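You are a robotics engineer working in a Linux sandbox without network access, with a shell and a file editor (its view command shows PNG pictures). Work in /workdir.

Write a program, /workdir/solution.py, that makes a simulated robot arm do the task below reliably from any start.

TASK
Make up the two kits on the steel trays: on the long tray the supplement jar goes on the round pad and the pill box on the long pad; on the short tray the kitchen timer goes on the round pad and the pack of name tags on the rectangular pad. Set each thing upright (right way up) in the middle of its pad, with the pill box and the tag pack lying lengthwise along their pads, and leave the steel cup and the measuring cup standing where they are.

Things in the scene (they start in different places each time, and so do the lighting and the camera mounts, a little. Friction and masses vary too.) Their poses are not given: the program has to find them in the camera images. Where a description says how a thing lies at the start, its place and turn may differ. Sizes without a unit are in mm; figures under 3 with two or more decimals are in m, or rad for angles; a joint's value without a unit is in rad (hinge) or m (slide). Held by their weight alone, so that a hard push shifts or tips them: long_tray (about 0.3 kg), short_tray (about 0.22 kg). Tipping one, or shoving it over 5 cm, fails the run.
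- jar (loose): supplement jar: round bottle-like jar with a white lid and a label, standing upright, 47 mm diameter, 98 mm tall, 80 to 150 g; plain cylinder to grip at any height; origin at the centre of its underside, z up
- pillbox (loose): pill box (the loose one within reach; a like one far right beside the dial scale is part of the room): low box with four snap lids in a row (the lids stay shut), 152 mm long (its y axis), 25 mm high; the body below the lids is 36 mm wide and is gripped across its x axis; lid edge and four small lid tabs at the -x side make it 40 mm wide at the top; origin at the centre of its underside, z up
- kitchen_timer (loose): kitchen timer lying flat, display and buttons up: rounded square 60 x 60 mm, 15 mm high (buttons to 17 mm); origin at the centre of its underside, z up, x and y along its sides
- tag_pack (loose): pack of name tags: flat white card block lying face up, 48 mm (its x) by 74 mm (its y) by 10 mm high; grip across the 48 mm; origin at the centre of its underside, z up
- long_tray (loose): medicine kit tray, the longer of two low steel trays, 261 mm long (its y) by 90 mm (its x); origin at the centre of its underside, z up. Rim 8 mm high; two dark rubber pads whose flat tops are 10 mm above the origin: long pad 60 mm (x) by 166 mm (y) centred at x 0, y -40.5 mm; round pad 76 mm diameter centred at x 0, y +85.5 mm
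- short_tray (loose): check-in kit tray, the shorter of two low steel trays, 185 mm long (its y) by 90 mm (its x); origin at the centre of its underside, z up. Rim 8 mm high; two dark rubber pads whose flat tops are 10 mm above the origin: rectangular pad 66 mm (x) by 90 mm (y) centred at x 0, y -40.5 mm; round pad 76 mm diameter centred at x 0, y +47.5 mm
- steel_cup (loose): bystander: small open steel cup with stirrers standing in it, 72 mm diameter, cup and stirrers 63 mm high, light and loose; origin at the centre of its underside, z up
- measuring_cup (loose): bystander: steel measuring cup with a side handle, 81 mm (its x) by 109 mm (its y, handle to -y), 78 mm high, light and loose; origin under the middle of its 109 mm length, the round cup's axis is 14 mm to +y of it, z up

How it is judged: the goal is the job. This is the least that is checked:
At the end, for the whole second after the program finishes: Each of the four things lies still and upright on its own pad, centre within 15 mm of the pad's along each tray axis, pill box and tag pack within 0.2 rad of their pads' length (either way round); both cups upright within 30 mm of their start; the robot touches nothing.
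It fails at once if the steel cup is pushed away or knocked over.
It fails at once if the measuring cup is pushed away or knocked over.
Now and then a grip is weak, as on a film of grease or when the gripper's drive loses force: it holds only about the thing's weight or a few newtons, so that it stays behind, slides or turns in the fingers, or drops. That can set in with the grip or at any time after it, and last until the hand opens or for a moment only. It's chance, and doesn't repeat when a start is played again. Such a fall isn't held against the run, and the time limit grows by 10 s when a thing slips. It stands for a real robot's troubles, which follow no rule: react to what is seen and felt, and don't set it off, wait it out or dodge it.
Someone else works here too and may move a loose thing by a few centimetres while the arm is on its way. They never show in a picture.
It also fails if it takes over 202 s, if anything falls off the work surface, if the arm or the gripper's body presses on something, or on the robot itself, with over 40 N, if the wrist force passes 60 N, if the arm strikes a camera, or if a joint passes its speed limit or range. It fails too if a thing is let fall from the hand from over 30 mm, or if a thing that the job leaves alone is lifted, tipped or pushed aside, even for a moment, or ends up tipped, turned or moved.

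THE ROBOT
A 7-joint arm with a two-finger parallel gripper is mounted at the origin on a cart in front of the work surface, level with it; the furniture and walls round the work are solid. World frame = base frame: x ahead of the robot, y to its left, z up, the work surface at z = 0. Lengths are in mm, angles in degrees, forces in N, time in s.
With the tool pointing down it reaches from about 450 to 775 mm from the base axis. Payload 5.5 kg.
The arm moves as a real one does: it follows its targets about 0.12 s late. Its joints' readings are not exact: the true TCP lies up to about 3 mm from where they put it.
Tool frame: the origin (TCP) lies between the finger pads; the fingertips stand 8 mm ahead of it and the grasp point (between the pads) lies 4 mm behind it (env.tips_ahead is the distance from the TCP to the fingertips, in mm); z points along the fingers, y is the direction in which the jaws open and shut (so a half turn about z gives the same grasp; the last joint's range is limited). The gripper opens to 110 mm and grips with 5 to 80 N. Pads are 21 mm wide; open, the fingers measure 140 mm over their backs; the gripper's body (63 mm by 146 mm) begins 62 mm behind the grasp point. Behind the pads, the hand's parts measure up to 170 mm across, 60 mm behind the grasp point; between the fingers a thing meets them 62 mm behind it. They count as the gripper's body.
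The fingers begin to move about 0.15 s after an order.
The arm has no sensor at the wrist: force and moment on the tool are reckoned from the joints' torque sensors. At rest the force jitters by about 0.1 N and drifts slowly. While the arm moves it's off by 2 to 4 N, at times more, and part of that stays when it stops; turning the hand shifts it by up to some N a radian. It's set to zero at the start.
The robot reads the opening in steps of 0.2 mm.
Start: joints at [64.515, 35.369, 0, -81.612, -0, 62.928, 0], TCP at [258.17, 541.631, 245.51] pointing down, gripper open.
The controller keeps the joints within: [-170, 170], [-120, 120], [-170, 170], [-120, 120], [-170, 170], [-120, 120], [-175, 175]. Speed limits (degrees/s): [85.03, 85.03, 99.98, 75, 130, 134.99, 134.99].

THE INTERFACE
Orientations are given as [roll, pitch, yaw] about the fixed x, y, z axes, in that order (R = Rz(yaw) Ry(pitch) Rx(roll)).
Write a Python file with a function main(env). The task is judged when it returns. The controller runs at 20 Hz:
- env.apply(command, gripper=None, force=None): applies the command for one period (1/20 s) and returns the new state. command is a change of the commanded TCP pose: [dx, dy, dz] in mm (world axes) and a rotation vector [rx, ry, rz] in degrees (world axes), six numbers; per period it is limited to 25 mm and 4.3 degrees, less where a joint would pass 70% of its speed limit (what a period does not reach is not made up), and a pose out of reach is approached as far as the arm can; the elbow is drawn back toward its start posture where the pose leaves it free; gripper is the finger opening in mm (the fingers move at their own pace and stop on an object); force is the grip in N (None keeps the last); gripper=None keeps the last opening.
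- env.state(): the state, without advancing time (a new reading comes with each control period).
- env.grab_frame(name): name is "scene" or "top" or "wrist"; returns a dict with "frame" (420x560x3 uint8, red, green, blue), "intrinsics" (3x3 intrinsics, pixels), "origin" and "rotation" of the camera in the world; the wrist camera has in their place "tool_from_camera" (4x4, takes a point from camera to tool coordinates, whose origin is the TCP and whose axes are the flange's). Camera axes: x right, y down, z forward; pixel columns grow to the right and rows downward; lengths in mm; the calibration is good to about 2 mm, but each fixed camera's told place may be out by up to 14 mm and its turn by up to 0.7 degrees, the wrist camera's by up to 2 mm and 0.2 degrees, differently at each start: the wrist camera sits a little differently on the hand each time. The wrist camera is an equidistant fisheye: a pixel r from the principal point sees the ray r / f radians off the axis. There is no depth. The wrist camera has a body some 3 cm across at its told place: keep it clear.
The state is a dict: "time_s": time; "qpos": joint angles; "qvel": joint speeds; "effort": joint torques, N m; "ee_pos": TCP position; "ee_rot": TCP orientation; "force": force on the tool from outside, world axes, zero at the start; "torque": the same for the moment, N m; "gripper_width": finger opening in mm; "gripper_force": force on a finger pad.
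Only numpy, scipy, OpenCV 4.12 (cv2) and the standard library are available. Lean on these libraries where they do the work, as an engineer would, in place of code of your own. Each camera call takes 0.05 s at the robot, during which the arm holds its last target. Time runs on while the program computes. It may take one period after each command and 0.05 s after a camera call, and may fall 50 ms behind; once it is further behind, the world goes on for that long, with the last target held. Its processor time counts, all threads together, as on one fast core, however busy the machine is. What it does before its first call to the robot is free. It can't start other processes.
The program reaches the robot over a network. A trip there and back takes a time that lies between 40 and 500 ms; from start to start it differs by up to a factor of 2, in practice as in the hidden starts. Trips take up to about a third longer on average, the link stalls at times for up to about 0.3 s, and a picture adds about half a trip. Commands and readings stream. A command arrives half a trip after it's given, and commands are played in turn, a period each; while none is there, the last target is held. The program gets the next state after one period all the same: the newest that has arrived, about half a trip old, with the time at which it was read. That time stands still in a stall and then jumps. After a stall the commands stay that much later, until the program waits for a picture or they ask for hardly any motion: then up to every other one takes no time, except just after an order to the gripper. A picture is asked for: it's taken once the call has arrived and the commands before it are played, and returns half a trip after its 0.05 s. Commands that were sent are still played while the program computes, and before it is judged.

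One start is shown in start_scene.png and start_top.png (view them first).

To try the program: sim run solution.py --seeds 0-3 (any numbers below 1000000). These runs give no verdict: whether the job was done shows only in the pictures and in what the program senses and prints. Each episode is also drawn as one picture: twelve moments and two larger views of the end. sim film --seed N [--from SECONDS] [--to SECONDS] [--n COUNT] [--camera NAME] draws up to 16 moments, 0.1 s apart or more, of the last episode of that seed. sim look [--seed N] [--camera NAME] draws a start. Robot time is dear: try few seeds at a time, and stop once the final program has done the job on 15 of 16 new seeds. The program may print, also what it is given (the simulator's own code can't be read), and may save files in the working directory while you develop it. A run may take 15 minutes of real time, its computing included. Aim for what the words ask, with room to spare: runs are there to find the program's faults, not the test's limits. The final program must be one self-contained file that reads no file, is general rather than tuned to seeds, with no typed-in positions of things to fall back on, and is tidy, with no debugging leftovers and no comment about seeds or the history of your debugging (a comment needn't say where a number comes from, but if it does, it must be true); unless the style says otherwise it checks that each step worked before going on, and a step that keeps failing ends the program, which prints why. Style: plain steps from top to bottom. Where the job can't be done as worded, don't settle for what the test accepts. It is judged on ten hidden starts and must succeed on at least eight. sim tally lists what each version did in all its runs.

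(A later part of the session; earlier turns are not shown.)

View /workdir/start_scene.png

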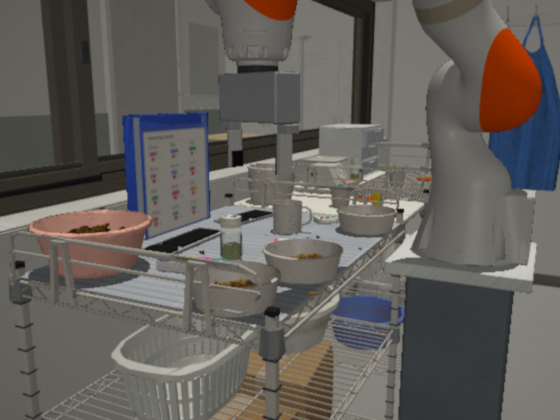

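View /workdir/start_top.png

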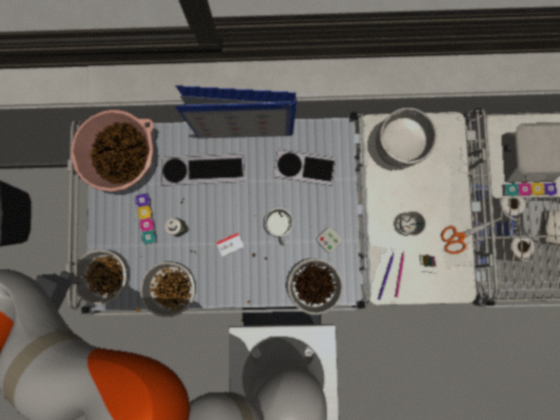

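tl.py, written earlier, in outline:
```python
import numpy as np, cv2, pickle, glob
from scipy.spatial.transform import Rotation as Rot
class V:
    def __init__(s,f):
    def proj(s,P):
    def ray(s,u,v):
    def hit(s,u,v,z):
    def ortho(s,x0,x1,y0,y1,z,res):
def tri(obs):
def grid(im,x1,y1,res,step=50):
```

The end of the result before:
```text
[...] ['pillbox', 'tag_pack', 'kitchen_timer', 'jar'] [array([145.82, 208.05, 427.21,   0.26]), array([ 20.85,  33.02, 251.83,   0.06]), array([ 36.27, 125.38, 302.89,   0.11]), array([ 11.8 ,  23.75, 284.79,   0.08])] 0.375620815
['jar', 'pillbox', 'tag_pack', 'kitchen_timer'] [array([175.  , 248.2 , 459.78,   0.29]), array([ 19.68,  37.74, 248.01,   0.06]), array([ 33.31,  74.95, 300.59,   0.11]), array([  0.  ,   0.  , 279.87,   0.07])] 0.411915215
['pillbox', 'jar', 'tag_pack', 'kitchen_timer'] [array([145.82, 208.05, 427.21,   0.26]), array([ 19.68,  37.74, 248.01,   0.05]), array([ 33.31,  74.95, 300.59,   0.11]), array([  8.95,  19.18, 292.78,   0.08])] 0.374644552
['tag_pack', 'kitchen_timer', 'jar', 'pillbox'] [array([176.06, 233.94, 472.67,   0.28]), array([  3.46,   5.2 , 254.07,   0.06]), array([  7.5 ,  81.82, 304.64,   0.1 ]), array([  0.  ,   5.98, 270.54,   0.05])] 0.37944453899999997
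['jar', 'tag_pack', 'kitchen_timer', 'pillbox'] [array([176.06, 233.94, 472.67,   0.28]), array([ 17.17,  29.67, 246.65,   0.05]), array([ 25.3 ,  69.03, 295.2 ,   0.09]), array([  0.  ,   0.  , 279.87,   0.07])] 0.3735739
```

```bash
cd /workdir; cat > t6.py <<'E'
from tl import *
L=pickle.load(open('data/layouts.pk','rb'))
for s in (32,51,24,26,20,58): print(s,{k[:4]:v.round().tolist() for k,v in L[s].items()})
out,log=pickle.load(open(glob.glob('data/survey*')[0],'rb'))
f=out[2]; v=V(f); T=f['tool_from_camera']; v.R=T[:3,:3]; v.o=T[:3,3]
d=v.ray(476,329); print('corner',v.o+d*(-73-v.o[1])/d[1])
sv=V(out[1]); st=out[1]['state']; R=Rot.from_euler('xyz',st['ee_rot'],degrees=True).as_matrix()
im=cv2.resize(sv.img[50:200,190:340],None,fx=6,fy=6,interpolation=cv2.INTER_CUBIC)
for p in [(x,y,z) for x in (-31.5,31.5) for y in (-73,73) for z in (-66,)]+[(x,y,8) for x in (-10.5,10.5) for y in (-70,70)]:
    u=(sv.proj(st['ee_pos']+R@p)-(190,50)+.5)*6; cv2.circle(im,tuple(int(a) for a in u),3,(255,0,0),-1)
# rail top bar: profile across y in two views for several heights
rows=[]
for z in (78,82,86,90):
    rows.append(np.vstack([V(out[i]).ortho(500,510,-290,-200,z,.1)[::2] for i in (4,5,6,7)]+[np.zeros((25,900,3),np.uint8)]))
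cv2.imwrite('m0.png',np.hstack([im,np.vstack(rows)])[...,::-1])
E
python3 t6.py
```

View /workdir/m0.png

```text
32 {'long': [600.0, -13.0, 0.0, 356.0], 'shor': [641.0, 243.0, 0.0, 4.0], 'pill': [480.0, -319.0, 0.0, 265.0], 'tag_': [447.0, 256.0, 0.0, 12.0], 'kitc': [420.0, -98.0, 0.0, 354.0], 'jar': [484.0, 135.0, 0.0, 351.0], 'meas': [420.0, 343.0, 0.0, 0.0], 'stee': [468.0, -2.0, 0.0, 0.0]}
51 {'long': [615.0, -32.0, 0.0, 353.0], 'shor': [649.0, 251.0, 0.0, 5.0], 'pill': [481.0, -324.0, 0.0, 267.0], 'tag_': [452.0, 232.0, 0.0, 197.0], 'kitc': [428.0, -122.0, 0.0, 344.0], 'jar': [439.0, -12.0, 0.0, 185.0], 'meas': [470.0, 88.0, 0.0, 0.0], 'stee': [452.0, 428.0, 0.0, 0.0]}
24 {'long': [645.0, -80.0, 0.0, -0.0], 'shor': [563.0, 225.0, 0.0, 351.0], 'pill': [470.0, -331.0, 0.0, 271.0], 'tag_': [522.0, -58.0, 0.0, 196.0], 'kitc': [401.0, 183.0, 0.0, 331.0], 'jar': [409.0, 274.0, 0.0, 99.0], 'meas': [416.0, 40.0, 0.0, 0.0], 'stee': [503.0, 404.0, 0.0, 0.0]}
26 {'long': [623.0, 226.0, 0.0, 5.0], 'shor': [633.0, -19.0, 0.0, -8.0], 'pill': [452.0, 363.0, 0.0, 268.0], 'tag_': [411.0, 243.0, 0.0, 338.0], 'kitc': [450.0, -151.0, 0.0, 6.0], 'jar': [460.0, 47.0, 0.0, 123.0], 'meas': [494.0, 182.0, 0.0, 0.0], 'stee': [510.0, -410.0, 0.0, 0.0]}
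20 {'long': [645.0, -128.0, 0.0, 1.0], 'shor': [584.0, 150.0, 0.0, 11.0], 'pill': [459.0, 409.0, 0.0, 263.0], 'tag_': [430.0, -141.0, 0.0, 345.0], 'kitc': [374.0, 203.0, 0.0, 26.0], 'jar': [425.0, -16.0, 0.0, 232.0], 'meas': [454.0, 256.0, 0.0, 0.0], 'stee': [444.0, -393.0, 0.0, 0.0]}
58 {'long': [599.0, -64.0, 0.0, -7.0], 'shor': [644.0, 253.0, 0.0, 352.0], 'pill': [512.0, -382.0, 0.0, 276.0], 'tag_': [456.0, 333.0, 0.0, 9.0], 'kitc': [415.0, 203.0, 0.0, 48.0], 'jar': [415.0, -142.0, 0.0, 109.0], 'meas': [412.0, -38.0, 0.0, 0.0], 'stee': [532.0, 386.0, 0.0, 0.0]}
corner [-21.50697738 -73.         -68.47789668]
```

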